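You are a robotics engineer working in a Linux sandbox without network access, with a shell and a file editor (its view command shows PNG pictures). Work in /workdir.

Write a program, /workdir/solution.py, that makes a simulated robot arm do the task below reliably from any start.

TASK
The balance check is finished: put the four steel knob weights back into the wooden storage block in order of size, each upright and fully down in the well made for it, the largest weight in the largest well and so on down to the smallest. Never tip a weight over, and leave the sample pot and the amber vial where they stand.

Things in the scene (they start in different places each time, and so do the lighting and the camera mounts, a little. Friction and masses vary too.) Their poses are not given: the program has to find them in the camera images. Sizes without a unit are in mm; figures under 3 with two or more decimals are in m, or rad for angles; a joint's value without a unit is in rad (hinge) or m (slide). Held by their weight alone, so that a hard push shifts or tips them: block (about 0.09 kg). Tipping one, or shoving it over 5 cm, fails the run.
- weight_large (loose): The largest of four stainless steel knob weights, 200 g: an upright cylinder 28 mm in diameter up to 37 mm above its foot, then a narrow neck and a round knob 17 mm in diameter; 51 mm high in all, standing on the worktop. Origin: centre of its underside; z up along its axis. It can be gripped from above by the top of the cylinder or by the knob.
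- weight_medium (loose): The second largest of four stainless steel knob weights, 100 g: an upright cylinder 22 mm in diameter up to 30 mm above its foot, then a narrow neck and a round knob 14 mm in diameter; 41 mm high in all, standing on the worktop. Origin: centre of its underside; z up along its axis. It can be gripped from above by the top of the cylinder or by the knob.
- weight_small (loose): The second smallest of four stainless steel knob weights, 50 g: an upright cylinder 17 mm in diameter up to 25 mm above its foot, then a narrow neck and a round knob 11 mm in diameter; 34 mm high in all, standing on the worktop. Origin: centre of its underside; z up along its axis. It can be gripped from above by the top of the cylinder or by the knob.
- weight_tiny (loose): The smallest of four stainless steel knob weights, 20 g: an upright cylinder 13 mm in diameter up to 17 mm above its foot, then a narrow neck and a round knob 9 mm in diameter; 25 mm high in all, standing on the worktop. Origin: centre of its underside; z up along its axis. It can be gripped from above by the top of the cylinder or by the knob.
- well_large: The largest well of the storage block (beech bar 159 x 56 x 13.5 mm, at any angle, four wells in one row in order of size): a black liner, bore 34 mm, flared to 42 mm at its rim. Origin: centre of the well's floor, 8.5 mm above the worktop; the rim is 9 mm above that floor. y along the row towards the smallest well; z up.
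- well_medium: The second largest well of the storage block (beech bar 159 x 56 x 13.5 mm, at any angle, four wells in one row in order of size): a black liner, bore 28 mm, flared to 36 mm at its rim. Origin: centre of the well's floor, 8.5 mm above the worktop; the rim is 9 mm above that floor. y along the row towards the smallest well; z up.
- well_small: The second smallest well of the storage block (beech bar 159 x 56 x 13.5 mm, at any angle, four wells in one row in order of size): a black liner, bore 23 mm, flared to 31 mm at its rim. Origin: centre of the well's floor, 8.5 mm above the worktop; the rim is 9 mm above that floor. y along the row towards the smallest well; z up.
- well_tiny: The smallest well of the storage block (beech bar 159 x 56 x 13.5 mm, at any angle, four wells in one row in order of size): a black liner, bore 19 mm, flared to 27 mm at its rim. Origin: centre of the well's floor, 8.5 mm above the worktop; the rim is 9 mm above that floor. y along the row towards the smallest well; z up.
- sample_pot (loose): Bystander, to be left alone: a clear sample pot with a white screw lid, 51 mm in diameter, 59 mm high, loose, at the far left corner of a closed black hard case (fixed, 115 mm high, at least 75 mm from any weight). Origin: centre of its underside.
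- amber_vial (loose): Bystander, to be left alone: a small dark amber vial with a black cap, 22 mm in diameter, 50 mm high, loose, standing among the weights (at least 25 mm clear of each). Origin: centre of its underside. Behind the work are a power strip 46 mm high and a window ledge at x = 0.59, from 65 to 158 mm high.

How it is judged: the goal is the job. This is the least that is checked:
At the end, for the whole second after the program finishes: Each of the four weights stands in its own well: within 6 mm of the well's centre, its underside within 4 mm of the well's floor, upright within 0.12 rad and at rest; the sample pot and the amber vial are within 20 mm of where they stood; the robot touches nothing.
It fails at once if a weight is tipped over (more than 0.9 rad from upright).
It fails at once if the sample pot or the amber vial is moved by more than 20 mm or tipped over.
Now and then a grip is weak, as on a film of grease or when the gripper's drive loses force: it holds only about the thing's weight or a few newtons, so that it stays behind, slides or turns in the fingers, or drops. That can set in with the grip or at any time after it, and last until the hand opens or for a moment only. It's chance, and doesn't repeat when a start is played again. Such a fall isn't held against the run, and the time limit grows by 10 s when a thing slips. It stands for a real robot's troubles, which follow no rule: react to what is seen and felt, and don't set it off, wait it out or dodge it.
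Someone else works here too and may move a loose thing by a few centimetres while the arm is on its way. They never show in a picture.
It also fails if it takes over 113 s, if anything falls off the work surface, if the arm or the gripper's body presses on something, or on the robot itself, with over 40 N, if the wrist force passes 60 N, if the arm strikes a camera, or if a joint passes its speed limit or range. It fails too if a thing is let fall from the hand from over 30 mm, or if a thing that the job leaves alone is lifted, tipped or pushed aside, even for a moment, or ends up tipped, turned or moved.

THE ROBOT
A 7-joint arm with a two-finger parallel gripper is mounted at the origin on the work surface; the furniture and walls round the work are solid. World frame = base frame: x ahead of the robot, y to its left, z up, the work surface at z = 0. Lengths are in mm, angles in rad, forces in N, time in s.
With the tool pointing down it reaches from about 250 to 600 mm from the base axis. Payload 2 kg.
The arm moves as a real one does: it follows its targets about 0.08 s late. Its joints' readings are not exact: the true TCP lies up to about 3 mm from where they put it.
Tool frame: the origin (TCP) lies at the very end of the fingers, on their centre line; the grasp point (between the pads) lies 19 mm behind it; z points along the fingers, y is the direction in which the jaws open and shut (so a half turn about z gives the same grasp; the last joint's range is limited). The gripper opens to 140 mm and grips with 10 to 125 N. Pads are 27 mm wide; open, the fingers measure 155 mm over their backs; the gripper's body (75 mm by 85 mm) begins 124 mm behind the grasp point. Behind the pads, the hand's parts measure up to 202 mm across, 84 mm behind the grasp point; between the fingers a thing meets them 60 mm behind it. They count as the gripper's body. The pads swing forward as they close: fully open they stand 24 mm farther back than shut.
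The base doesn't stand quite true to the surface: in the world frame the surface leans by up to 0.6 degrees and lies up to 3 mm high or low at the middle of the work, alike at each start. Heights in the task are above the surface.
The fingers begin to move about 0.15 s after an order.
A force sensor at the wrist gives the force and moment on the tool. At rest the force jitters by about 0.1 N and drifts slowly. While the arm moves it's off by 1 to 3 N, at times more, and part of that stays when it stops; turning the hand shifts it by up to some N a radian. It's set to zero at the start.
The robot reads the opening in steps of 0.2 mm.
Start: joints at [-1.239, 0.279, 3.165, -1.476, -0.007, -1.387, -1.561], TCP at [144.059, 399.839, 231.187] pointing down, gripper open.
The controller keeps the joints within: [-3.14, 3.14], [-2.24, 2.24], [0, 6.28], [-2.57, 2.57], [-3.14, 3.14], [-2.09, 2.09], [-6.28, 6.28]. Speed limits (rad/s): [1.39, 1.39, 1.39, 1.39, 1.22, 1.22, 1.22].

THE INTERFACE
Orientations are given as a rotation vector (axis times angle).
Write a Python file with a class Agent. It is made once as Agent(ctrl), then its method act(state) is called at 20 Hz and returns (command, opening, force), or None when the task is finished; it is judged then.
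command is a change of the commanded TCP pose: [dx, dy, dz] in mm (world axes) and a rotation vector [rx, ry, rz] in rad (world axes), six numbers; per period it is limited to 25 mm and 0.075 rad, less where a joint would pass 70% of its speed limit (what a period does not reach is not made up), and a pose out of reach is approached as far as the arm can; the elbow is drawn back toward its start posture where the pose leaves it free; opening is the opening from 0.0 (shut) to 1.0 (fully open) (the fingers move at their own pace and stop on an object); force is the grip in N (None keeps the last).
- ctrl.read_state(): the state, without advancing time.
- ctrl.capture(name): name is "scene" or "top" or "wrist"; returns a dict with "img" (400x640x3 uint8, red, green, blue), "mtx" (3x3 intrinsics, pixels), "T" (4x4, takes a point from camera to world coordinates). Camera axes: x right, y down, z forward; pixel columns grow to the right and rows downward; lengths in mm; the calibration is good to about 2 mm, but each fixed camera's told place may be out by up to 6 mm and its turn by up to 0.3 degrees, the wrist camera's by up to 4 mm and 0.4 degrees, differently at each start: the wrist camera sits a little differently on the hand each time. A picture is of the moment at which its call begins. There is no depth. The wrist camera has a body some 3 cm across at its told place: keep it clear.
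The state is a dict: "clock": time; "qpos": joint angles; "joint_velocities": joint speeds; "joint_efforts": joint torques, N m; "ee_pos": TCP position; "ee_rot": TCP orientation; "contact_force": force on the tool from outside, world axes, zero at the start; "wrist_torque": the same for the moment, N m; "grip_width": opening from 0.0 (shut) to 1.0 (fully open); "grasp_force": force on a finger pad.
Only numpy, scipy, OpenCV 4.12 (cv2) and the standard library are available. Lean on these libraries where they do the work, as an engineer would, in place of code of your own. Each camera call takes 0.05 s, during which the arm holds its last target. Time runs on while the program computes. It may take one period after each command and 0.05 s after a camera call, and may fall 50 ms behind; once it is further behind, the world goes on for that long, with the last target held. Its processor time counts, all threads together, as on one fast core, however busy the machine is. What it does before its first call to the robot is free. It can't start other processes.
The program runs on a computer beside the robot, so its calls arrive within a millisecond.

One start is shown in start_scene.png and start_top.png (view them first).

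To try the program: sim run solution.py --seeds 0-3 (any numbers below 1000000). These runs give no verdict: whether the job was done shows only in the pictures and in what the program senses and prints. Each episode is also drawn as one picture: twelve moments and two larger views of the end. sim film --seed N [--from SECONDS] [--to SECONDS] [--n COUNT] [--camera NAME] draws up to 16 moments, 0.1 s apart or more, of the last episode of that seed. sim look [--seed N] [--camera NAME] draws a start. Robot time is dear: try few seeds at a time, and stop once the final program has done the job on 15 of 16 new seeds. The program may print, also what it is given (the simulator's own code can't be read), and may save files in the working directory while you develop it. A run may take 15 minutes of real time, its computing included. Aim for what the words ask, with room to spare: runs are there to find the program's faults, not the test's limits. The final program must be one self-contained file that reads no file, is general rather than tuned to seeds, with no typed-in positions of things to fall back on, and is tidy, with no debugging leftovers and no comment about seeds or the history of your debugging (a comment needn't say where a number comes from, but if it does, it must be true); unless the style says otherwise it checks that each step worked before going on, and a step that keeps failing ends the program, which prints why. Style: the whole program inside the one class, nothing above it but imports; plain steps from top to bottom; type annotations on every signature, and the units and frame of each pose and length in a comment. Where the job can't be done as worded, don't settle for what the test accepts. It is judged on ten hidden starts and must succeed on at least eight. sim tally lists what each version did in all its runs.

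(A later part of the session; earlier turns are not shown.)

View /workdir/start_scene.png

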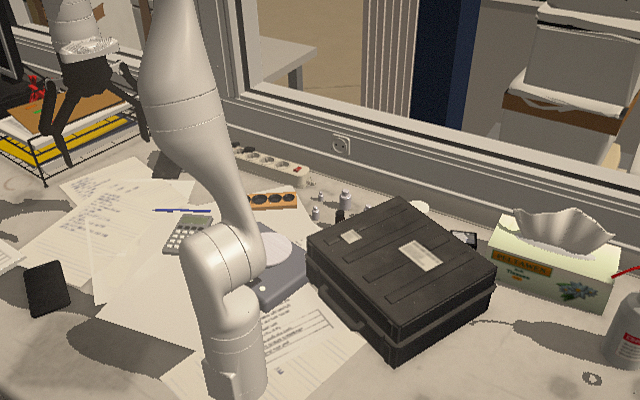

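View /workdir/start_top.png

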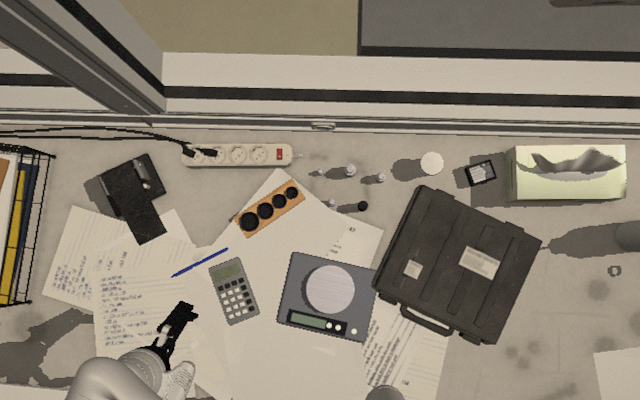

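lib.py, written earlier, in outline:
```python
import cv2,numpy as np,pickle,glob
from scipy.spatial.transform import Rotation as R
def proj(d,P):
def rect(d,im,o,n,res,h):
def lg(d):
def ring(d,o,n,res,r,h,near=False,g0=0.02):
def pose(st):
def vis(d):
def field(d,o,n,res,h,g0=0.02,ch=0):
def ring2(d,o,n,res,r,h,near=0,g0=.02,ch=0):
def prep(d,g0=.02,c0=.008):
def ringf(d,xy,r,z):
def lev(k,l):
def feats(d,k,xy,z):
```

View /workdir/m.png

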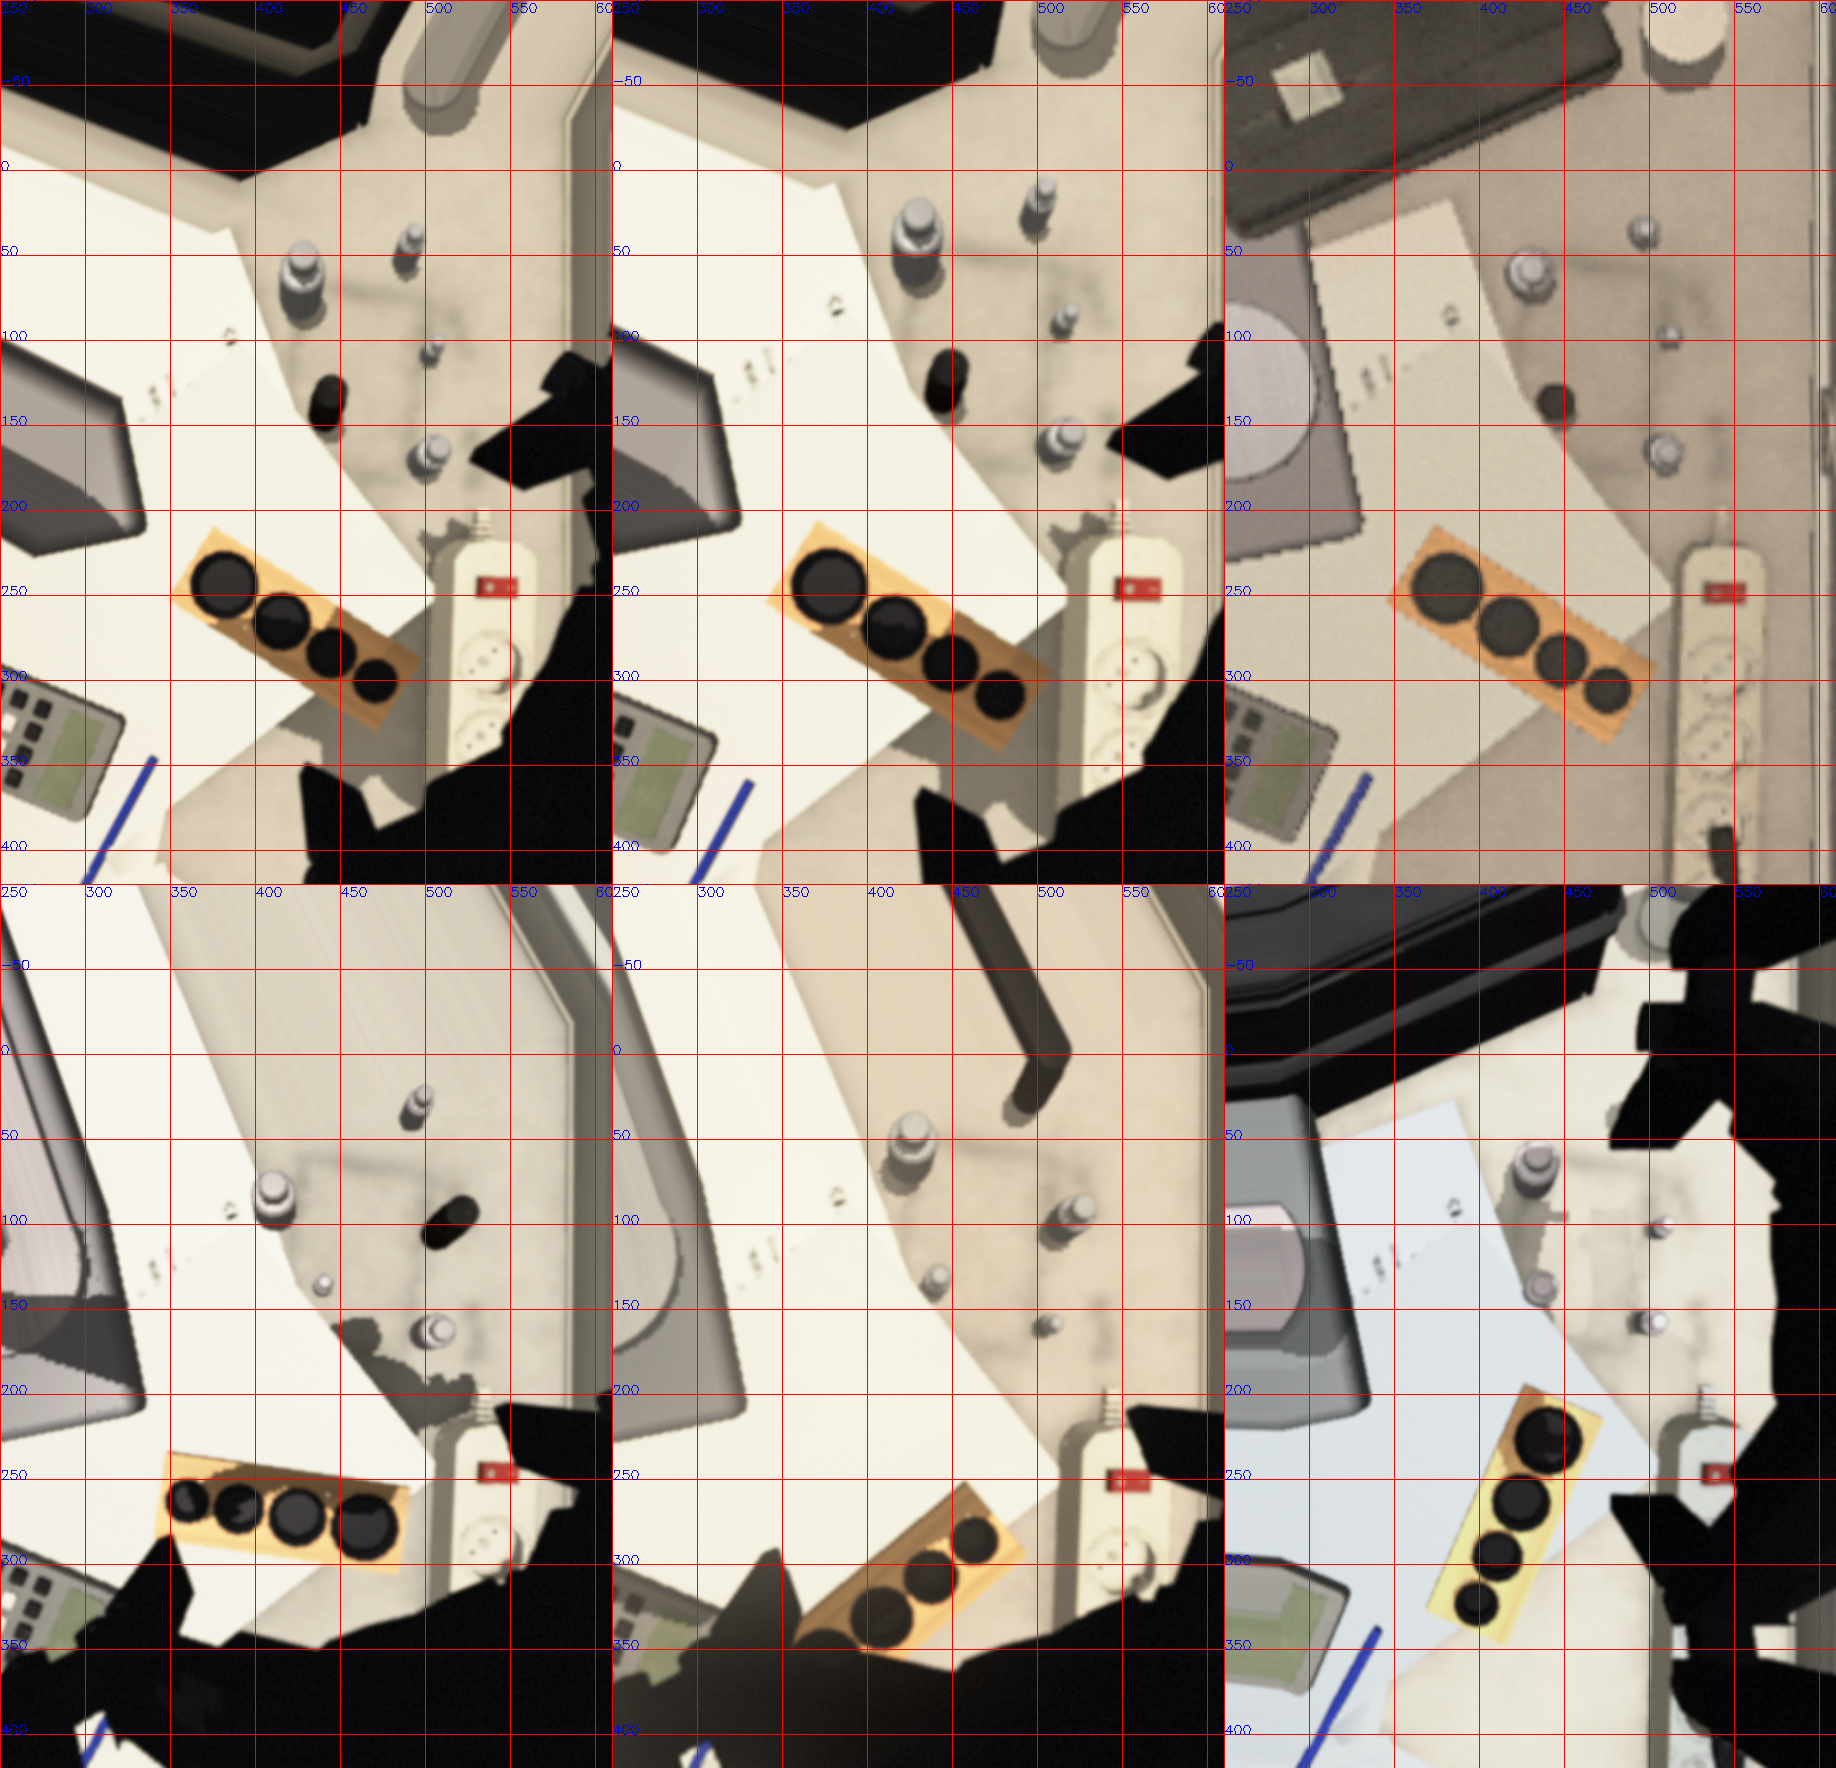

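```bash
cd /workdir; cat > solution.py <<'E'
from typing import Any, Callable, Generator, Optional

import cv2
import numpy as np
from scipy.ndimage import map_coordinates, maximum_filter
from scipy.optimize import least_squares
from scipy.spatial import ConvexHull
from scipy.spatial.transform import Rotation


class Agent:
    """Puts the four knob weights into their wells, the largest first.

    Lengths are in mm, angles in rad, forces in N, times in s. Positions are in the world
    frame unless a comment says otherwise. The hand always points down, so its pose is
    [x, y, z, yaw]: the TCP, and the heading of the tool's x axis about world z.
    A step is a generator that yields one robot command per period.
    """

    Command = tuple[np.ndarray, float, float]
    Step = Generator[Command, None, Any]
    View = dict[str, Any]

    class Failure(Exception):
        """The job cannot go on; the message says why."""

    # The things, by index. Radii and heights in mm, heights above the thing's own foot.
    NAMES = ("large weight", "medium weight", "small weight", "tiny weight", "amber vial")
    VIAL = 4
    RADIUS = (14.0, 11.0, 8.5, 6.5, 11.0)
    SHOULDER = (37.0, 30.0, 25.0, 17.0, 40.0)
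    KNOB_RADIUS = (8.5, 7.0, 5.5, 4.5, 11.0)
    HEIGHT = (51.0, 41.0, 34.0, 25.0, 50.0)
    GRIP_HEIGHT = (27.0, 20.0, 15.0, 11.5)  # of the fingertips while they hold the weight

    # The block. Its pose is [x, y, z, yaw]: the middle of its underside and the heading of
    # the row towards the smallest well. Lengths in mm, block frame.
    WELL_ALONG = np.array([-52.5, -9.9, 27.3, 60.0])  # measured in wrist pictures
    RIM_RADIUS = np.array([21.0, 18.0, 15.5, 13.5])
    BLOCK_HALF_LENGTH, BLOCK_HALF_WIDTH = 79.5, 28.0
    BLOCK_TOP, WELL_FLOOR, WELL_RIM = 13.5, 8.5, 17.5

    # The hand, mm in the tool frame, and the window ledge, mm in the world frame.
    FULL_GAP, PAD_HALF_WIDTH, FINGER_THICKNESS, TIP_WIDTH = 140.0, 13.5, 12.0, 14.0
    LEDGE_X = 590.0

    # Heights above the worktop, mm.
    SURVEY_Z = 125.0  # of the TCP: clears the case
    HOVER_Z = 72.0  # of the TCP: clears every weight, also one in its well
    CARRY_Z = 28.0  # of a carried foot: clears the rims, and a slip is only a short fall
    CARRY_OVER_Z = 66.0  # of a carried foot, when no way leads between the things

    PERIOD = 0.05  # s
    GRIP_FORCE = 30.0  # N
    ATTEMPTS = 4

    # A thing is recognised by circles round its axis. A row is: level (0 foot, 1 waist,
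    # 2 shoulder, 3 knob), mm added to that level's radius, and the factors for the five
    # cues of circle_cues. The weights' factors are rounded from a fit to wrist pictures.
    WEIGHT_CIRCLES = (
        (0, -2, (0, 0, 0, -3, 0)), (0, 0, (4, 0, 0, -3, 0)),
        (1, -2, (-3.5, 0, 0, 0, 0)), (1, 2, (4, 0, 0, 0, 0)),
        (2, -1, (-2, 0, 0, -4, 0)),
        (3, -3, (0, 0, -4, 0, 0)), (3, -2, (-5, 5, 0, 0, 0)), (3, 1, (5, 0, 0, 0, 0)))
    VIAL_CIRCLES = (
        (0, -4, (0, 0, 0, 0, 4)), (0, 0, (5, 0, 0, 0, 0)), (1, 9, (0, 0, 0, 0, -8)),
        (3, -4, (0, 0, 0, 0, 4)), (3, 0, (5, 0, 0, 0, 0)))
    MIN_SCORE = 6.0
    SPOKES = np.array([[np.cos(a), np.sin(a)] for a in np.arange(24) * np.pi / 12], np.float32)

    def __init__(self, ctrl: Any) -> None:
        self.ctrl = ctrl
        self.state: dict[str, Any] = {}
        self.pose = np.zeros(4)  # commanded hand pose
        self.gap = self.FULL_GAP  # commanded opening, mm
        self.camera_shift = np.zeros(3)  # true minus told wrist camera place, mm, camera frame
        self.block = np.zeros(4)  # block pose; its z is the worktop's as the camera sees it
        self.table_z = 0.0  # TCP z, mm, at which the fingertips meet the worktop
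        self.feet: dict[int, np.ndarray] = {}  # per thing: [x, y, height above the worktop], mm
        self.placed: set[int] = set()
        self.free_points: list[np.ndarray] = []  # [x, y], mm, where things have stood
        self.steps = self.run()

    def act(self, state: dict[str, Any]) -> Optional[Command]:
        self.state = state
        try:
            return next(self.steps, None)
        except self.Failure as reason:
            self.report(f"giving up: {reason}")
            return None

    def report(self, text: str) -> None:
        print(f"{self.state['clock']:5.1f} s  {text}")

    # ------------------------------------------------------------------ the job

    def run(self) -> Step:
        tool_x = Rotation.from_rotvec(self.state["ee_rot"]).apply([1, 0, 0])
        self.pose = np.r_[self.state["ee_pos"], np.arctan2(tool_x[1], tool_x[0])]
        self.find_work_from_above()
        yield from self.calibrate_and_measure_block()
        for weight in range(4):
            for _ in range(self.ATTEMPTS):
                trouble = yield from self.put_away(weight)
                if trouble is None:
                    break
                self.report(f"{self.NAMES[weight]}: {trouble}")
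            else:
                raise self.Failure(f"the {self.NAMES[weight]} failed {self.ATTEMPTS} times")
            self.report(f"{self.NAMES[weight]}: in its well")
        self.report("all four weights are in their wells")

    def put_away(self, weight: int) -> Step:
        """One attempt at one weight. Returns None, or what went wrong."""
        yield from self.survey()
        if self.is_seated(weight):
            self.placed.add(weight)
            return None
        trouble = yield from self.pick(weight)
        if trouble is None:
            trouble = yield from self.carry_and_place(weight)
        yield from self.move_z(self.table_z + self.HOVER_Z, 120)
        if trouble is None:
            trouble = yield from self.check_seated(weight)
        return trouble

    def find_work_from_above(self) -> None:
        """Finds the block and the vial, which stands among the weights, in the top picture."""
        view = self.capture("top")
        centre, half = np.array([400.0, 0.0]), (180.0, 500.0)  # the arm's reach ahead, mm
        self.block, score = self.search_block(view, centre, half, np.arange(0, 2 * np.pi, 0.05))
        if score < 2.0:
            raise self.Failure("the top camera does not show the block")
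        spots = self.find(view, self.VIAL, self.block[:2], 0.0, 330.0)
        spots = [(score, xy) for score, xy in spots if self.block_distance(xy) > 0]
        if not spots:
            raise self.Failure("the top camera does not show the vial")
        self.feet[self.VIAL] = np.r_[spots[0][1], 0.0]

    def calibrate_and_measure_block(self) -> Step:
        """Corrects the wrist camera's place by the shut fingertips, then measures the block."""
        self.gap = 0.0
        goal = self.lookout(self.block[:2], 85.0, self.pose[3] - 0.3)
        yield from self.move(np.r_[(self.pose + goal)[:2] / 2, self.pose[2:]], 280)
        yield from self.set_gap(0.0)
        brightest = self.capture("wrist")["image"]
        for sidestep in (0.0, 30.0, -30.0, 60.0):  # mm, to change what lies behind the fingers
            yield from self.move(goal + [0, sidestep, 0, 0], 280)
            view = self.capture("wrist")
            brightest = np.maximum(brightest, view["image"])
            if self.calibrate(view, brightest) and self.locate_block(self.capture("wrist"), 8.0):
                self.table_z = self.block[2]
                return
        raise self.Failure("the wrist camera does not show the fingertips and the block")

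    def survey(self) -> Step:
        """Finds everything that is not yet in its well, looking again from other sides."""
        wanted = [thing for thing in range(5) if thing not in self.placed]
        self.gap = self.FULL_GAP
        for attempt, turn in enumerate((0.0, 0.5, -0.4, 1.0)):
            centre = np.mean([self.feet[t][:2] for t in wanted if t in self.feet], axis=0)
            yaw = np.arctan2(centre[1], centre[0]) + turn
            yield from self.move(self.lookout(centre, 55.0, yaw), 220)
            missing = self.locate_things(self.capture("wrist"), wanted, centre, attempt > 0)
            if not missing:
                return
        raise self.Failure("cannot find upright: " + ", ".join(self.NAMES[t] for t in missing))

    def pick(self, weight: int) -> Step:
        """Grips the weight by the top of its cylinder. Returns None, or what went wrong."""
        foot = self.feet[weight]
        gap = 2 * self.RADIUS[weight] + 18.0  # mm
        yaw = self.choose_grip_yaw(weight, gap)
        self.gap = gap
        yield from self.move(np.r_[foot[:2], self.table_z + self.HOVER_Z + 20, yaw], 150)
        yield from self.set_gap(gap)

        # Look twice on the way down: someone may have moved the weight meanwhile.
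        for height in (self.HOVER_Z, foot[2] + self.HEIGHT[weight] + 6):
            yield from self.move(np.r_[foot[:2], self.table_z + height, yaw], 100)
            score, xy = self.find(self.capture("wrist"), weight, foot[:2], foot[2], 6.0)[0]
            if score < self.MIN_SCORE or np.linalg.norm(xy - foot[:2]) > 6.0:
                return "it is no longer where it was seen"
            foot[:2] = xy
        yield from self.move(np.r_[foot[:2], self.pose[2:]], 50)

        # Feel for the worktop on both sides of the weight, then rise to the grip height.
        grip_z = foot[2] + self.GRIP_HEIGHT[weight]
        rest = self.state["contact_force"][2]
        if not (yield from self.move_z(self.table_z + (grip_z if foot[2] else 7.0), 50,
                                       lambda: self.state["contact_force"][2] - rest > 8.0)):
            return "the fingers met something on the way down"
        if not foot[2]:
            if not (yield from self.press_down(self.table_z - 9.0)):
                return "the fingers did not meet the worktop"
            self.table_z = self.state["ee_pos"][2]
            yield from self.move_z(self.table_z + grip_z, 60)

        yield from self.set_gap(0.0)
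        if abs(self.opening() - 2 * self.RADIUS[weight]) > 1.8:
            width = self.opening()
            yield from self.set_gap(gap)
            return f"the fingers closed to {width:.1f} mm"
        return None

    def carry_and_place(self, weight: int) -> Step:
        """Takes the held weight to its well and lets go. Returns None, or what went wrong."""
        held_width = self.opening()
        held_at = self.offset_in_hand(self.capture("wrist"), weight)
        foot_to_tcp = self.table_z + self.GRIP_HEIGHT[weight]  # TCP z minus foot height, mm

        def slipped() -> bool:
            return abs(self.opening() - held_width) > 1.0

        # Carry it to a spot beside its well, and check the grip and the block from there.
        for _ in range(self.ATTEMPTS):
            route, _, clearance = self.plan_route(weight, self.pose[:2], np.array([self.pose[3]]))
            height = self.CARRY_Z if clearance > 4.0 else self.CARRY_OVER_Z
            path = np.c_[route[:, :2], np.full(len(route), foot_to_tcp + height), route[:, 2]]
            held = ((yield from self.move_z(path[0, 2], 60, slipped))
                    and (yield from self.follow(path, 110, slipped))
                    and (yield from self.move_z(foot_to_tcp + self.CARRY_Z, 60, slipped)))
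            view = self.capture("wrist")
            shift = np.linalg.norm(self.offset_in_hand(view, weight) - held_at)
            self.dbg = (round(clearance, 1), held_at, shift)
            if not held or shift > 2.0:
                yield from self.set_down(weight, foot_to_tcp)
                return "it slipped in the fingers"
            expected = self.well(weight)
            if not self.locate_block(view, 0.3):
                yield from self.set_down(weight, foot_to_tcp)
                return "its well cannot be made out"
            if np.linalg.norm(self.well(weight) - expected) < 8.0:
                break
        else:
            yield from self.set_down(weight, foot_to_tcp)
            return "the block keeps moving"

        if not (yield from self.move(np.r_[self.well(weight), self.pose[2:]], 80, slipped)):
            if self.block_distance(self.pose[:2]) > self.RADIUS[weight] or self.is_empty(weight):
                yield from self.set_down(weight, foot_to_tcp)
                return "it slipped on the way to its well"
            yield from self.move_z(self.pose[2] + 12.0, 60)
            yield from self.move(np.r_[self.well(weight), self.pose[2:]], 80)
        yield from self.set_down(weight, foot_to_tcp + self.WELL_FLOOR)
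        return None

    def set_down(self, weight: int, seated_z: float) -> Step:
        """Lowers what is still held until it stands, expected at TCP z seated_z, and lets go."""
        self.feet[weight] = np.r_[self.pose[:2], 0.0]
        if not self.is_empty(weight):
            yield from self.press_down(seated_z - 4.0, lambda: self.is_empty(weight))
        if self.is_empty(weight):
            return
        yield from self.set_gap(2 * self.RADIUS[weight] + 10.0)

    def check_seated(self, weight: int) -> Step:
        """Looks whether the weight stands in its well. Returns None, or what is wrong."""
        self.gap = 70.0
        for ahead in (35.0, 75.0):  # mm
            pose = self.lookout(self.well(weight), ahead, self.pose[3])
            yield from self.move(np.r_[pose[:2], self.table_z + self.HOVER_Z + 10, pose[3]], 150)
            view = self.capture("wrist")
            self.locate_block(view, 0.3)
            score, xy = self.find(view, weight, self.well(weight), self.WELL_FLOOR, 8.0)[0]
            self.feet[weight] = np.r_[xy, self.WELL_FLOOR]
            if score > self.MIN_SCORE and self.is_seated(weight):
                self.placed.add(weight)
                return None
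        return "it is not seen in its well"

    def is_seated(self, weight: int) -> bool:
        foot = self.feet[weight]
        return foot[2] == self.WELL_FLOOR and np.linalg.norm(foot[:2] - self.well(weight)) < 4.5

    # ------------------------------------------------------------------ motion

    def command(self, change: np.ndarray) -> Command:
        """The command for a change [dx, dy, dz, dyaw] of the hand pose."""
        self.pose = self.pose + change
        return np.r_[change[:3], 0, 0, change[3]], self.gap / self.FULL_GAP, self.GRIP_FORCE

    def wait(self, periods: int) -> Step:
        for _ in range(periods):
            yield self.command(np.zeros(4))

    def follow(self, path: np.ndarray, speed: float,
               abort: Optional[Callable[[], bool]] = None) -> Step:
        """Moves through hand poses at speed mm/s and comes to rest. False if aborted."""
        path = np.vstack([self.pose, path])
        wrist = path[:, 3] - np.arctan2(path[:, 1], path[:, 0])  # the last joint's share, rad
        durations = np.maximum(np.linalg.norm(np.diff(path[:, :3], axis=0), axis=1) / speed,
                               np.abs(np.diff(wrist)) / 0.7)
        times = np.r_[0, np.cumsum(durations + 1e-6)]
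        ramp = min(0.3, np.sqrt(0.3 * times[-1]))  # s
        count = int((times[-1] + ramp) / self.PERIOD) + 1
        ticks = np.arange(count) + 0.5
        pace = np.minimum(np.minimum(ticks, count - ticks) * self.PERIOD, ramp)
        for time in np.cumsum(pace) / pace.sum() * times[-1]:
            if abort is not None and abort():
                yield from self.wait(4)
                return False
            yield self.command(np.array([np.interp(time, times, c) for c in path.T]) - self.pose)
        yield from self.settle()
        return abort is None or not abort()

    def settle(self) -> Step:
        """Waits for the arm, and makes up whatever its speed limits cut off the commands."""
        yield from self.wait(3)
        for _ in range(12):
            if np.abs(self.state["joint_velocities"]).max() < 0.02:
                goal = Rotation.from_euler("xz", [np.pi, self.pose[3]])
                turn = (goal * Rotation.from_rotvec(self.state["ee_rot"]).inv()).as_rotvec()
                shift = self.pose[:3] - self.state["ee_pos"]
                if np.abs(shift).max() < 0.6 and np.abs(turn).max() < 0.004:
                    return
                if np.linalg.norm(self.state["contact_force"]) > 6.0:
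                    return
                yield (np.r_[shift.clip(-8, 8), turn.clip(-0.03, 0.03)],
                       self.gap / self.FULL_GAP, self.GRIP_FORCE)
                yield from self.wait(3)
            yield from self.wait(1)

    def move(self, pose: np.ndarray, speed: float,
             abort: Optional[Callable[[], bool]] = None) -> Step:
        return (yield from self.follow(pose[None], speed, abort))

    def move_z(self, z: float, speed: float, abort: Optional[Callable[[], bool]] = None) -> Step:
        if abs(z - self.pose[2]) < 0.01:
            return True
        return (yield from self.move(np.r_[self.pose[:2], z, self.pose[3]], speed, abort))

    def press_down(self, lowest_z: float, abort: Optional[Callable[[], bool]] = None) -> Step:
        """Creeps down until something holds the hand up, and rests there. False if nothing does."""
        rest = self.state["contact_force"][2]
        while self.pose[2] > lowest_z and not (abort is not None and abort()):
            yield self.command(np.array([0, 0, -0.6, 0]))
            if self.state["contact_force"][2] - rest > 3.5:
                yield from self.wait(3)
                held_up = self.state["ee_pos"][2] - self.pose[2]  # mm
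                if held_up > 0.3:
                    yield self.command(np.array([0, 0, held_up - 0.2, 0]))
                    yield from self.wait(2)
                    return True
                rest = self.state["contact_force"][2]
        yield from self.wait(3)
        return False

    def set_gap(self, gap: float) -> Step:
        """Orders an opening in mm and waits until the fingers are there or have stopped."""
        self.gap = gap
        widths = [self.opening()]
        while abs(widths[-1] - gap) > 0.7 and (len(widths) < 8 or np.ptp(widths[-4:]) > 0.3):
            if len(widths) > 80:
                raise self.Failure("the fingers do not come to rest")
            yield from self.wait(1)
            widths.append(self.opening())

    def opening(self) -> float:
        """The measured gap between the pads, mm."""
        return self.state["grip_width"] * self.FULL_GAP

    def is_empty(self, weight: int) -> bool:
        return self.opening() < 2 * self.KNOB_RADIUS[weight] - 3.0

    # ------------------------------------------------------------------ geometry and planning

    @staticmethod
    def heading(yaw: Any) -> np.ndarray:
        return np.stack([np.cos(yaw), np.sin(yaw)], axis=-1)

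    @staticmethod
    def box_distance(offset: np.ndarray, yaw: Any, half_x: float, half_y: float) -> np.ndarray:
        """Signed distance, mm, from a rectangle turned by yaw to points offset from its middle."""
        cos, sin = np.cos(yaw), np.sin(yaw)
        x = np.abs(offset[..., 0] * cos + offset[..., 1] * sin) - half_x
        y = np.abs(offset[..., 1] * cos - offset[..., 0] * sin) - half_y
        return np.hypot(x.clip(0), y.clip(0)) + np.minimum(np.maximum(x, y), 0)

    def well(self, index: int) -> np.ndarray:
        """A well's centre [x, y], mm."""
        return self.block[:2] + self.WELL_ALONG[index] * self.heading(self.block[3])

    def block_distance(self, xy: np.ndarray) -> np.ndarray:
        return self.box_distance(xy - self.block[:2], self.block[3],
                                 self.BLOCK_HALF_LENGTH, self.BLOCK_HALF_WIDTH)

    def ledge_limit(self, yaw: Any, gap: float) -> np.ndarray:
        """The TCP x, mm, at which the hand would touch the window ledge."""
        half_span = max(66.0, gap / 2 + 32.0)  # over the finger links, mm
        return self.LEDGE_X - 38.0 * np.abs(np.cos(yaw)) - half_span * np.abs(np.sin(yaw))

    def lookout(self, xy: np.ndarray, ahead: float, yaw: float) -> np.ndarray:
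        """A hand pose that many mm past xy, where the fingers do not hide it from the camera."""
        x, y = xy + ahead * self.heading(yaw)
        x = min(x, self.ledge_limit(yaw, self.gap) - 12.0)
        return np.array([x, y, self.table_z + self.SURVEY_Z, yaw])

    def clearance(self, weight: int, xy: np.ndarray, yaw: np.ndarray, gap: float) -> np.ndarray:
        """Room, mm, between the fingers at xy and the nearest other thing or the ledge."""
        room = self.ledge_limit(yaw, gap) - xy[..., 0]
        for thing, foot in self.feet.items():
            if thing != weight:
                distance = self.box_distance(foot[:2] - xy, yaw, self.PAD_HALF_WIDTH + 0.5,
                                             gap / 2 + self.FINGER_THICKNESS)
                room = np.minimum(room, distance - self.RADIUS[thing])
        return room

    def choose_grip_yaw(self, weight: int, gap: float) -> float:
        """The yaw that leaves the open fingers room and gives the best route to the well."""
        xy = self.feet[weight][:2]
        yaws = np.arctan2(xy[1], xy[0]) + np.linspace(-1.5, 1.5, 13)
        room = self.clearance(weight, xy, yaws, gap)
        if self.feet[weight][2] == 0:
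            to_block = self.block_distance(xy + (gap / 2 + 4) * np.array([[[1]], [[-1]]])
                                           * self.heading(yaws + np.pi / 2)).min(axis=0)
            room = np.minimum(room, to_block - self.PAD_HALF_WIDTH + 4)
        if room.max() < 1.0:
            raise self.Failure(f"no room for the fingers round the {self.NAMES[weight]}")
        route, _, _ = self.plan_route(weight, xy, yaws[room >= min(10.0, room.max() - 1.0)])
        return route[0, 2]

    def plan_route(self, weight: int, start: np.ndarray,
                   yaws: np.ndarray) -> tuple[np.ndarray, float, float]:
        """The best curve from start to a spot beside the well, with the jaws across the row.

        Returns its points [x, y, yaw], its cost and its least clearance in mm. The curve
        keeps to the ground that the block and the things span, which is known to be free.
        """
        ground = np.vstack([self.block[:2] + self.BLOCK_HALF_LENGTH * self.SPOKES]
                           + [xy + 15.0 * self.SPOKES[::3] for xy in self.free_points])
        sides = ConvexHull(ground).equations
        s = np.linspace(0, 1, 30)[:, None]
        turned = np.clip((s[:, 0] - 0.45) / 0.5, 0, 1)
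        bends = np.mgrid[-90:91:45, -90:91:45].reshape(2, -1).T  # of a control point, mm
        first, second = np.repeat(bends, len(bends), axis=0), np.tile(bends, (len(bends), 1))
        bulge = 3 * s * (1 - s) * ((1 - s) * first[:, None] + s * second[:, None])
        across = self.heading(self.block[3] + np.pi / 2)
        best = (np.zeros((0, 3)), np.inf, 0.0)
        for side in (-1, 1):
            end = self.well(weight) + side * (self.BLOCK_HALF_WIDTH + self.RADIUS[weight] + 4) * across
            curves = start + s * (end - start) + bulge
            steps = np.linalg.norm(np.gradient(curves, axis=1), axis=2)
            outside = ((curves @ sides[:, :2].T + sides[:, 2]).max(axis=2) + 28.0).clip(0)
            over_block = (self.RADIUS[weight] + 3 - self.block_distance(curves)).clip(0, 5)
            ground_cost = (steps * (1 + outside ** 2 / 150 + over_block)).sum(axis=1)
            ground_cost += 0.3 * outside[:, -1] ** 2
            for yaw in yaws:
                turn = (self.block[3] - yaw + np.pi / 2) % np.pi - np.pi / 2
                room = self.clearance(weight, curves, yaw + turn * turned, 2 * self.RADIUS[weight])
                least = room[:, 1:].min(axis=1)
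                cost = ground_cost + 4 * (14 - least).clip(0, 14) ** 2
                cost += 50 * (abs(turn) + abs(yaw - self.pose[3]))
                i = cost.argmin()
                if cost[i] < best[1]:
                    best = (np.c_[curves[i], yaw + turn * turned], cost[i], least[i])
        return best

    # ------------------------------------------------------------------ vision

    def capture(self, camera: str) -> View:
        """A picture with its corrected calibration and the cue images that the searches use."""
        state = self.ctrl.read_state()
        shot = self.ctrl.capture(camera)
        view = {"image": shot["img"], "matrix": shot["mtx"], "axes": shot["T"][:3, :3],
                "place": shot["T"][:3, 3], "tcp": state["ee_pos"],
                "tool": Rotation.from_rotvec(state["ee_rot"]),
                "clear": np.ones(shot["img"].shape[:2], np.float32)}
        if camera == "wrist":
            view["place"] = view["place"] + view["axes"] @ self.camera_shift
            self.mask_hand(view, state["grip_width"] * self.FULL_GAP)

        # Edges of brightness and of blueness, as world x and y parts, with their strength
        # levelled so that they count in the hand's shadow too; then darkness.
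        image = view["image"].astype(np.float32) + 10
        brightness = np.log(image.mean(axis=2))
        blueness = cv2.GaussianBlur(np.log(image[..., 2] / image[..., 1]), (0, 0), 0.8)
        cues = []
        for channel, faint in ((brightness, 0.02), (blueness, 0.008)):
            dx, dy = cv2.Sobel(channel, -1, 1, 0) / 8, cv2.Sobel(channel, -1, 0, 1) / 8
            gain = view["clear"] / np.sqrt(dx * dx + dy * dy + faint ** 2)
            cues += [(float(a) * dx + float(b) * dy) * gain for a, b in view["axes"][:2, :2]]
        view["edges"] = cv2.merge(cues)
        white = float(np.percentile(brightness[::4, ::4], 80))
        view["dark"] = ((white - brightness - 0.6) / 0.6).clip(0, 1) * view["clear"]
        return view

    def mask_hand(self, view: View, gap: float) -> None:
        """Marks the pixels that the hand hides at an opening of gap mm."""
        pad = gap / 2
        back = 100 - np.sqrt(100 ** 2 - (pad - 5) ** 2)  # the pads' swing, mm
        outline = np.array([  # one finger and half the palm, mm, tool frame
            [-15, pad - 1, -back], [-15, pad + 10, -back], [-19, pad + 27, -back - 40],
            [-17, pad + 40, -back - 70], [-19, 0.4 * pad + 72, -160], [60, 200, -160],
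            [60, 0, -160], [40, 0, 0], [40, pad - 15, 0], [14, pad - 1, -back]])
        for mirror in (1, -1):
            points = view["tool"].apply(outline * [1, mirror, 1]) + view["tcp"]
            cv2.fillPoly(view["clear"], [self.project(view, points).round().astype(np.int32)], 0)

    @staticmethod
    def project(view: View, points: np.ndarray) -> np.ndarray:
        """Pixels [column, row] of world points."""
        rays = (points - view["place"]) @ view["axes"] @ view["matrix"].T
        return rays[..., :2] / rays[..., 2:]

    @staticmethod
    def unproject(view: View, pixels: np.ndarray, z: Any) -> np.ndarray:
        """World [x, y] at height z of N pixels."""
        rays = np.c_[pixels, np.ones(len(pixels))] @ np.linalg.inv(view["matrix"]).T @ view["axes"].T
        return view["place"][:2] + rays[:, :2] * ((z - view["place"][2]) / rays[:, 2])[:, None]

    def calibrate(self, view: View, image: np.ndarray) -> bool:
        """Shifts the wrist camera so that the shut fingertips' near edge lies where it is seen."""
        edge = view["tcp"] + view["tool"].apply([-self.PAD_HALF_WIDTH, 0, 0])
        told = self.project(view, edge)
        mm_per_pixel = (edge - view["place"]) @ view["axes"][:, 2] / view["matrix"][0, 0]
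        left, top = told.round().astype(int) - [24, 14]
        patch = image[top:top + 28, left:left + 48].mean(axis=2)
        light, dark = np.median(patch[0]), np.percentile(patch, 5)
        cover = ((light - patch) / max(light - dark, 1.0)).clip(0, 1)
        row = int(np.argmax((cover > 0.5).sum(axis=1) > 8)) + 1
        inside = np.flatnonzero(cover[row] > 0.5)
        if light - dark < 80 or row < 3 or len(inside) == 0:
            return False
        columns = np.arange(max(inside[0] - 2, 0), min(inside[-1] + 3, 48))
        if abs(len(columns) - 4 - self.TIP_WIDTH / mm_per_pixel) > 2.5:
            return False
        column = np.average(columns, weights=cover[row, columns])
        depth = cover[row - 3:row + 2, columns[4:-4]].sum(axis=0)
        seen = np.array([left + column, top + row + 1.5 - np.median(depth)])
        self.camera_shift[:2] += (told - seen) * mm_per_pixel
        return True

    def circle_cues(self, view: View, grid: np.ndarray, radius: float, z: float,
                    factors: tuple[float, ...]) -> np.ndarray:
        """Scores level circles at height z round a 2-D array of centres [x, y].

        The factors weigh, as means round the circle: brightness rising outwards, the size
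        of that rise, edges that cross the circle, blueness rising outwards, and darkness.
        """
        to_pixels = view["matrix"] @ view["axes"].T
        centres = (grid - view["place"][:2]) @ to_pixels[:, :2].T
        centres = (centres + (z - view["place"][2]) * to_pixels[:, 2]).astype(np.float32)
        spokes = (radius * self.SPOKES @ to_pixels[:, :2].T).astype(np.float32)
        u, v, w = ((centres[..., i, None] + spokes[:, i]).reshape(len(grid), -1) for i in range(3))
        shape = (*grid.shape[:2], len(spokes))
        if factors[4]:
            dark = cv2.remap(view["dark"], u / w, v / w, cv2.INTER_LINEAR)
            return factors[4] * dark.reshape(shape).mean(axis=2)
        edges = cv2.remap(view["edges"], u / w, v / w, cv2.INTER_LINEAR).reshape(*shape, 4)
        cos, sin = self.SPOKES.T
        rise = edges[..., 0] * cos + edges[..., 1] * sin
        score = factors[0] * rise + factors[1] * np.abs(rise)
        if factors[2]:
            score += factors[2] * np.abs(edges[..., 0] * sin - edges[..., 1] * cos)
        if factors[3]:
            score += factors[3] * (edges[..., 2] * cos + edges[..., 3] * sin)
        return score.mean(axis=2)

    def score(self, view: View, thing: int, grid: np.ndarray, height: float) -> np.ndarray:
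        """How much the view looks like the thing with its foot at each [x, y] and that height."""
        radius, shoulder = self.RADIUS[thing], self.SHOULDER[thing]
        levels = ((radius, 0.0), (radius, shoulder / 2), (radius, shoulder - 1),
                  (self.KNOB_RADIUS[thing], self.HEIGHT[thing] - 2))
        circles = self.VIAL_CIRCLES if thing == self.VIAL else self.WEIGHT_CIRCLES
        return sum(self.circle_cues(view, grid, levels[level][0] + extra,
                                    self.block[2] + height + levels[level][1], factors)
                   for level, extra, factors in circles)

    @staticmethod
    def grid(centre: np.ndarray, half: tuple[float, float], step: float) -> np.ndarray:
        """A 2-D array of points [x, y] that reaches half mm from the centre along x and y."""
        axes = (np.arange(-h, h + step / 2, step) for h in half)
        return centre + np.stack(np.meshgrid(*axes, indexing="ij"), axis=-1)

    def find(self, view: View, thing: int, centre: np.ndarray, height: float,
             reach: float) -> list[tuple[float, np.ndarray]]:
        """The likeliest spots (score, [x, y]) of a thing within reach mm, the best first."""
        grid = self.grid(centre, (reach, reach), 4.0 if reach > 250 else 2.0)
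        scores = self.score(view, thing, grid, height)
        peaks = scores == maximum_filter(scores, 3)
        spots = []
        for xy in grid[peaks][np.argsort(-scores[peaks])[:10]]:
            fine = self.grid(xy, (2.0, 2.0), 0.25)
            fine_scores = self.score(view, thing, fine, height).ravel()
            spots.append((float(fine_scores.max()), fine.reshape(-1, 2)[fine_scores.argmax()]))
        return sorted(spots, key=lambda spot: -spot[0])

    def locate_things(self, view: View, wanted: list[int], centre: np.ndarray,
                      widely: bool) -> list[int]:
        """Updates the feet of the wanted things, one thing per spot. Returns those not seen."""
        spots = []
        for thing in wanted:
            if thing in self.feet and not widely:
                around, reach = self.feet[thing][:2], 50.0
            else:
                around, reach = centre, 160.0
            spots += [(score, thing, np.r_[xy, 0.0])
                      for score, xy in self.find(view, thing, around, 0.0, reach)
                      if self.block_distance(xy) > self.RADIUS[thing] - 3]
            if thing != self.VIAL and thing in self.feet:
                around = self.feet[thing][:2]
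                if self.block_distance(around) < 15.0:
                    for height in (self.WELL_FLOOR, self.WELL_RIM):
                        spots += [(score, thing, np.r_[xy, height])
                                  for score, xy in self.find(view, thing, around, height, 40.0)
                                  if self.block_distance(xy) < 0]
        found = {thing: self.feet[thing] for thing in self.placed}
        for score, thing, foot in sorted(spots, key=lambda spot: -spot[0]):
            apart = all(np.linalg.norm(foot[:2] - other[:2]) > self.RADIUS[thing] + self.RADIUS[t]
                        for t, other in found.items())
            if score > self.MIN_SCORE and thing not in found and apart:
                found[thing] = foot
                self.free_points.append(foot[:2].copy())
        self.feet.update(found)
        return [thing for thing in wanted if thing not in found]

    def offset_in_hand(self, view: View, weight: int) -> np.ndarray:
        """Where the held weight appears, [x, y] in mm from the TCP, tool frame."""
        height = view["tcp"][2] - self.table_z - self.GRIP_HEIGHT[weight]
        _, xy = self.find(view, weight, view["tcp"][:2], height, 8.0)[0]
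        return view["tool"].inv().apply(np.r_[xy - view["tcp"][:2], 0])[:2]

    def search_block(self, view: View, centre: np.ndarray, half: tuple[float, float],
                     yaws: np.ndarray) -> tuple[np.ndarray, float]:
        """The block pose and score at which four dark discs best match the wells."""
        step, z = 2.0, self.block[2] + self.WELL_RIM
        grid = self.grid(centre, half, step)
        discs = [self.circle_cues(view, grid, radius, z, (0.5, 0, 0, 0, 0))
                 + self.circle_cues(view, grid, radius - 2.5, z, (0, 0, 0, 0, 0.5))
                 for radius in self.RIM_RADIUS]
        best = (self.block, -np.inf)
        for yaw in yaws:
            shifts = -np.outer(self.WELL_ALONG, self.heading(yaw)) / step
            total = sum(cv2.warpAffine(disc, np.array([[1, 0, dy], [0, 1, dx]]), disc.shape[::-1])
                        for disc, (dx, dy) in zip(discs, shifts))
            if total.max() > best[1]:
                best = (np.r_[grid.reshape(-1, 2)[total.argmax()], self.block[2], yaw], total.max())
        return best

    def locate_block(self, view: View, z_spread: float) -> bool:
        """Measures the block where it was last, or else nearby; its z may change by z_spread mm."""
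        pose = self.fit_rims(view, self.block, z_spread) if z_spread < 1.0 else None
        if pose is None:
            yaws = self.block[3] + np.arange(-0.6, 0.61, 0.03)
            guess, _ = self.search_block(view, self.block[:2], (120.0, 120.0), yaws)
            pose = self.fit_rims(view, guess, z_spread)
        if pose is not None:
            self.block = pose
        return pose is not None

    def fit_rims(self, view: View, guess: np.ndarray, z_spread: float) -> Optional[np.ndarray]:
        """Fits the block pose to the edges between the black liners and the wood, if they agree."""
        wells = np.repeat(np.arange(4), 48)
        normals = self.heading(np.tile(np.arange(48) * np.pi / 24, 4))
        steps = np.arange(-3.5, 3.6, 0.25)  # across the rim, mm
        red, _, blue = cv2.split(view["image"].astype(np.float32))
        pose = guess
        for _ in range(3):
            centres = pose[:2] + np.outer(self.WELL_ALONG[wells], self.heading(pose[3]))
            rims = centres + self.RIM_RADIUS[wells, None] * normals
            facing = ((view["place"][:2] - rims) * normals).sum(axis=1) > 0
            heights = np.where(facing, self.BLOCK_TOP, self.WELL_RIM)
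            lines = rims[:, None] + steps[:, None] * normals[:, None]
            z = np.repeat(pose[2] + heights[:, None, None], len(steps), axis=1)
            pixels = self.project(view, np.concatenate([lines, z], axis=2))
            reds, blues, clear = (map_coordinates(image, [pixels[..., 1], pixels[..., 0]], order=1)
                                  for image in (red, blue, view["clear"]))
            visible = clear.min(axis=1) > 0.99
            good = (visible & (reds[:, -1] > 1.15 * blues[:, -1] + 10)
                    & (reds[:, :8].min(axis=1) < 0.45 * reds[:, -1]))
            if good.sum() < max(14, 0.4 * visible.sum()):
                return None
            rise = np.diff(reds[good], axis=1).clip(0) ** 2
            middles = (pixels[good, 1:] + pixels[good, :-1]) / 2
            edges = (middles * rise[..., None]).sum(axis=1) / rise.sum(axis=1)[:, None]

            def misfit(p: np.ndarray) -> np.ndarray:
                points = self.unproject(view, edges, p[2] + heights[good])
                along = np.outer(self.WELL_ALONG[wells[good]], self.heading(p[3]))
                radial = np.linalg.norm(points - p[:2] - along, axis=1) - self.RIM_RADIUS[wells[good]]
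                return np.r_[radial, (p[2] - guess[2]) / z_spread, (p[3] - guess[3]) / 0.03]

            fit = least_squares(misfit, pose, loss="soft_l1", f_scale=0.4, x_scale=[1, 1, 1, 0.02])
            pose = fit.x
        return pose if np.median(np.abs(fit.fun)) < 0.5 else None
E
cat > t10.py <<'E'
from lib import *
import time,solution
class C:
    def read_state(s):return s.d['st']
    def capture(s,n):return s.d
LAB=pickle.load(open('tr.pk','rb'))[3]
c=C();ims=[]
for si,f in enumerate(sorted(glob.glob('data/p1*'))+sorted(glob.glob('data/p2*'))):
    D,L=pickle.load(open(f,'rb'));W=[d for d in D if d['cam']=='wrist']
    a=solution.Agent(c);a.state=L[0];c.d=D[0];t=time.process_time();a.find_work_from_above()
    v=a.capture('top');sp=[(round(s,1),p) for s,p in a.find(v,4,a.block[:2],0,330) if a.block_distance(p)>0][:3]
    print(si,'top',a.block,sp,'vial lab',LAB[si][4],round(time.process_time()-t,2))
    c.d=W[4] if si<4 else W[0];v=a.capture('wrist');ok=a.calibrate(v,v['image']);print('  cal',ok,a.camera_shift)
    c.d=W[1] if si>3 else W[3];ok=a.locate_block(a.capture('wrist'),8);print('  blk',ok,a.block)
    for d in ([W[0],W[2]] if si<4 else W[1:5]):
        c.d=d;v=a.capture('wrist');o=[];t=time.process_time()
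        for k in range(5):
            sp=[s for s in a.find(v,k,np.array([470,90]),0,160) if a.block_distance(s[1])>5]
            tr=[s for s in sp if np.linalg.norm(s[1]-LAB[si][k])<(6 if k<4 else 16)];fa=[s[0] for s in sp if np.linalg.norm(s[1]-LAB[si][k])>16]
            o.append(f"{tr[0][0] if tr else 0:4.1f}/{max(fa+[0]):3.1f} {np.linalg.norm(tr[0][1]-LAB[si][k]) if tr else 0:3.1f}")
        print('    ',' | '.join(o),round(time.process_time()-t,2))
        if si==4:ims.append((d['img'][...,::-1]*.7+70*(1-v['clear'])[...,None]*[0,0,1]).astype(np.uint8))
c.d=W[0];v=a.capture('wrist');ims[0]=(W[0]['img'][...,::-1]*.7+70*(1-v['clear'])[...,None]*[0,0,1]).astype(np.uint8)
cv2.imwrite('m.png',np.vstack([np.hstack(ims[:2]),np.hstack(ims[2:])]))
E
OMP_NUM_THREADS=1 OPENBLAS_NUM_THREADS=1 python3 t10.py
```

View /workdir/m.png

```text
0 top [414.  332.    0.    5.6] [(15.2, array([494.,  28.])), (12.7, array([540.25, 457.25])), (10.6, array([693.  , 537.75]))] vial lab (498, 22) 1.31
  cal True [ 3.63  -1.621  0.   ]
  blk True [414.451 323.457   3.633   5.596]
     20.6/9.1 2.2 | 21.1/11.2 2.2 | 22.4/10.5 1.7 | 19.4/13.2 1.3 | 10.5/7.3 4.6 1.37
     22.2/8.9 0.6 | 22.6/10.3 0.5 | 20.9/13.1 0.4 |  0.0/13.3 0.0 |  5.1/6.9 7.5 0.76
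1 top [418.  272.    0.    3.3] [(16.3, array([518.5 ,  90.75])), (12.6, array([543. , 445.5])), (12.1, array([245., 360.]))] vial lab (512, 96) 1.01
  cal True [ 1.245 -0.122  0.   ]
  blk True [414.369 276.574   5.769   3.288]
     20.4/7.8 1.3 | 25.5/13.8 0.8 | 22.1/15.4 1.7 | 26.6/15.1 1.3 | 13.4/9.2 4.5 0.82
     18.6/6.9 1.0 |  0.0/9.0 0.0 |  0.0/11.4 0.0 | 24.7/10.3 0.8 | 10.1/7.2 5.3 0.79
2 top [420.   294.     0.     0.15] [(17.3, array([425.  ,  61.25])), (12.8, array([539.25, 450.5 ])), (10.9, array([537.5 , 399.25]))] vial lab (428, 60) 0.94
  cal True [0.932 1.571 0.   ]
  blk True [421.605 292.312   1.478   0.143]
     22.0/7.5 1.5 | 23.5/11.7 0.9 | 20.6/10.1 1.9 | 24.3/14.2 1.2 | 14.2/7.6 2.9 0.88
     24.7/10.7 0.6 | 21.3/15.8 0.6 |  0.0/14.3 0.0 |  0.0/13.4 0.0 | 16.1/7.4 2.1 0.79
3 top [418.  282.    0.    0.2] [(15.6, array([524.  , 162.75])), (12.0, array([550., 453.])), (10.5, array([513.75,  87.5 ]))] vial lab (508, 161) 0.95
  cal True [-0.053 -2.493  0.   ]
  blk True [410.415 277.751   5.711   0.207]
     21.6/9.0 0.9 | 19.2/12.5 1.1 | 24.4/13.7 0.6 | 21.8/12.5 1.3 | 14.9/6.8 9.0 0.86
     13.6/9.3 1.3 | 21.3/11.9 1.2 | 17.4/12.7 0.9 |  0.0/10.8 0.0 |  0.0/7.3 0.0 0.82
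4 top [424. 278.   0.   2.] [(12.3, array([544.  , 449.25])), (12.3, array([501.25,  18.75])), (10.2, array([545.5, 401.5]))] vial lab (498, 22) 1.01
  cal True [ 0.143 -1.31   0.   ]
  blk True [420.07  278.295   9.543   1.986]
     18.6/7.1 0.2 | 23.0/12.5 0.9 | 24.8/13.1 1.2 | 21.9/13.6 1.1 | 13.2/11.5 1.0 0.88
     20.6/11.3 1.3 | 20.5/15.5 1.0 | 25.9/13.7 1.8 | 23.7/14.3 1.2 |  0.0/8.0 0.0 0.81
     25.1/9.3 1.5 | 20.3/11.7 1.0 | 24.5/14.1 2.0 | 22.7/12.8 1.8 | 15.6/7.2 0.8 0.84
     23.0/9.9 1.1 | 22.5/12.9 1.6 | 25.4/13.7 1.6 | 24.7/11.8 1.5 |  0.0/6.0 0.0 0.89
5 top [422.   316.     0.     1.05] [(14.7, array([504.5,  27. ])), (12.6, array([545.  , 450.75])), (10.8, array([544.5, 401. ]))] vial lab (498, 22) 1.06
  cal False [0. 0. 0.]
  blk True [420.025 311.754   8.182   1.051]
     18.7/7.9 2.1 | 22.3/12.6 1.3 | 22.6/13.4 0.8 | 19.7/12.1 2.1 | 12.9/10.6 7.1 0.86
     21.6/9.1 0.4 | 21.1/13.2 1.5 | 22.9/11.0 1.6 | 22.1/12.5 1.3 |  0.0/8.5 0.0 0.82
     21.0/11.5 1.6 | 19.6/12.2 1.3 |  9.2/12.6 2.5 | 20.6/12.1 0.9 | 15.4/9.0 3.6 0.82
     16.5/8.7 1.1 | 16.6/11.7 2.0 | 18.5/10.7 2.5 | 22.9/12.9 1.0 |  0.0/7.7 0.0 0.83
6 top [426.  308.    0.    1.4] [(15.5, array([514.5, 100.5])), (13.0, array([544.25, 449.25])), (11.2, array([543., 399.]))] vial lab (512, 96) 1.02
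  cal False [0. 0. 0.]
  blk True [420.68  306.16    4.905   1.423]
     17.8/7.8 4.4 | 20.1/13.7 3.7 | 25.3/14.9 4.0 | 24.1/13.0 3.8 | 14.2/10.8 3.5 0.86
      0.0/8.9 0.0 | 25.2/12.6 3.8 | 23.4/14.9 4.0 | 26.4/14.9 3.8 | 14.0/8.1 4.2 0.87
     23.5/12.6 4.4 | 24.0/13.9 3.8 | 22.2/16.4 4.2 | 27.0/15.3 3.8 | 14.2/7.3 5.1 0.81
      0.0/10.8 0.0 | 25.4/12.9 4.0 | 27.4/15.7 4.0 | 27.6/14.4 4.0 | 13.8/8.1 6.3 0.79
7 top [418.  326.    0.    4.6] [(14.7, array([506.75,  89.75])), (11.7, array([544.5, 448. ])), (10.8, array([543.75, 399.25]))] vial lab (512, 96) 0.96
  cal False [0. 0. 0.]
  blk True [417.9   325.733   6.335   4.579]
     19.0/6.0 0.7 | 19.8/13.6 1.4 | 19.7/15.7 1.8 | 24.4/15.6 1.6 | 14.1/8.2 6.8 0.79
     16.9/9.4 1.0 | 23.4/12.9 1.0 |  0.0/14.5 0.0 | 24.6/13.2 1.5 | 14.5/8.5 8.0 0.74
     21.0/13.2 1.5 | 20.8/13.9 1.0 | 26.7/13.2 1.6 | 23.0/13.2 1.3 | 14.6/7.2 9.0 0.72
     23.5/8.0 1.5 | 23.7/13.2 1.3 |  0.0/16.0 0.0 | 25.6/11.4 1.2 | 14.4/6.0 8.0 0.74
8 top [426.   276.     0.     0.55] [(15.9, array([446. , 135.5])), (12.2, array([544.75, 452.75])), (10.8, array([705., 538.]))] vial lab (440, 133) 0.92
  cal True [ 3.929 -0.837  0.   ]
  blk True [424.276 272.212   4.476   0.572]
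     18.4/8.9 1.8 | 23.9/12.1 1.6 | 19.7/13.9 1.8 | 21.8/14.0 1.8 | 14.6/11.4 5.4 0.95
     23.8/10.3 1.3 | 18.4/14.8 0.5 |  0.0/17.4 0.0 | 23.1/13.2 1.1 | 15.7/8.2 3.3 0.86
     24.2/9.1 1.1 | 17.8/16.3 0.7 | 25.7/13.8 0.8 | 19.4/14.2 0.4 | 16.0/6.8 4.0 0.83
     23.1/8.7 1.6 | 24.1/13.8 1.0 |  0.0/12.4 0.0 | 21.9/13.5 0.8 | 17.1/7.4 4.3 0.84
9 top [436.  286.    0.    4.5] [(16.1, array([524.25, 102.  ])), (12.2, array([552.25, 452.75])), (10.2, array([550.5 , 402.25]))] vial lab (512, 96) 1.17
  cal False [0. 0. 0.]
  blk True [424.41  282.698   9.158   4.516]
      0.0/15.0 0.0 | 19.0/10.1 2.1 | 22.0/13.1 2.9 | 21.8/11.5 1.9 | 12.3/9.0 6.6 0.99
     11.0/7.5 4.2 | 17.3/11.1 2.1 | 22.2/14.4 3.0 | 21.9/12.3 2.4 | 13.5/8.2 6.7 0.93
     20.1/10.3 3.1 | 20.1/13.2 1.8 | 16.8/11.3 3.3 | 18.6/13.0 2.4 | 13.3/6.5 5.9 0.91
     14.7/8.1 3.4 | 24.0/12.3 2.2 | 23.9/11.4 2.2 | 19.5/10.8 2.0 | 14.7/6.3 6.8 0.92
```

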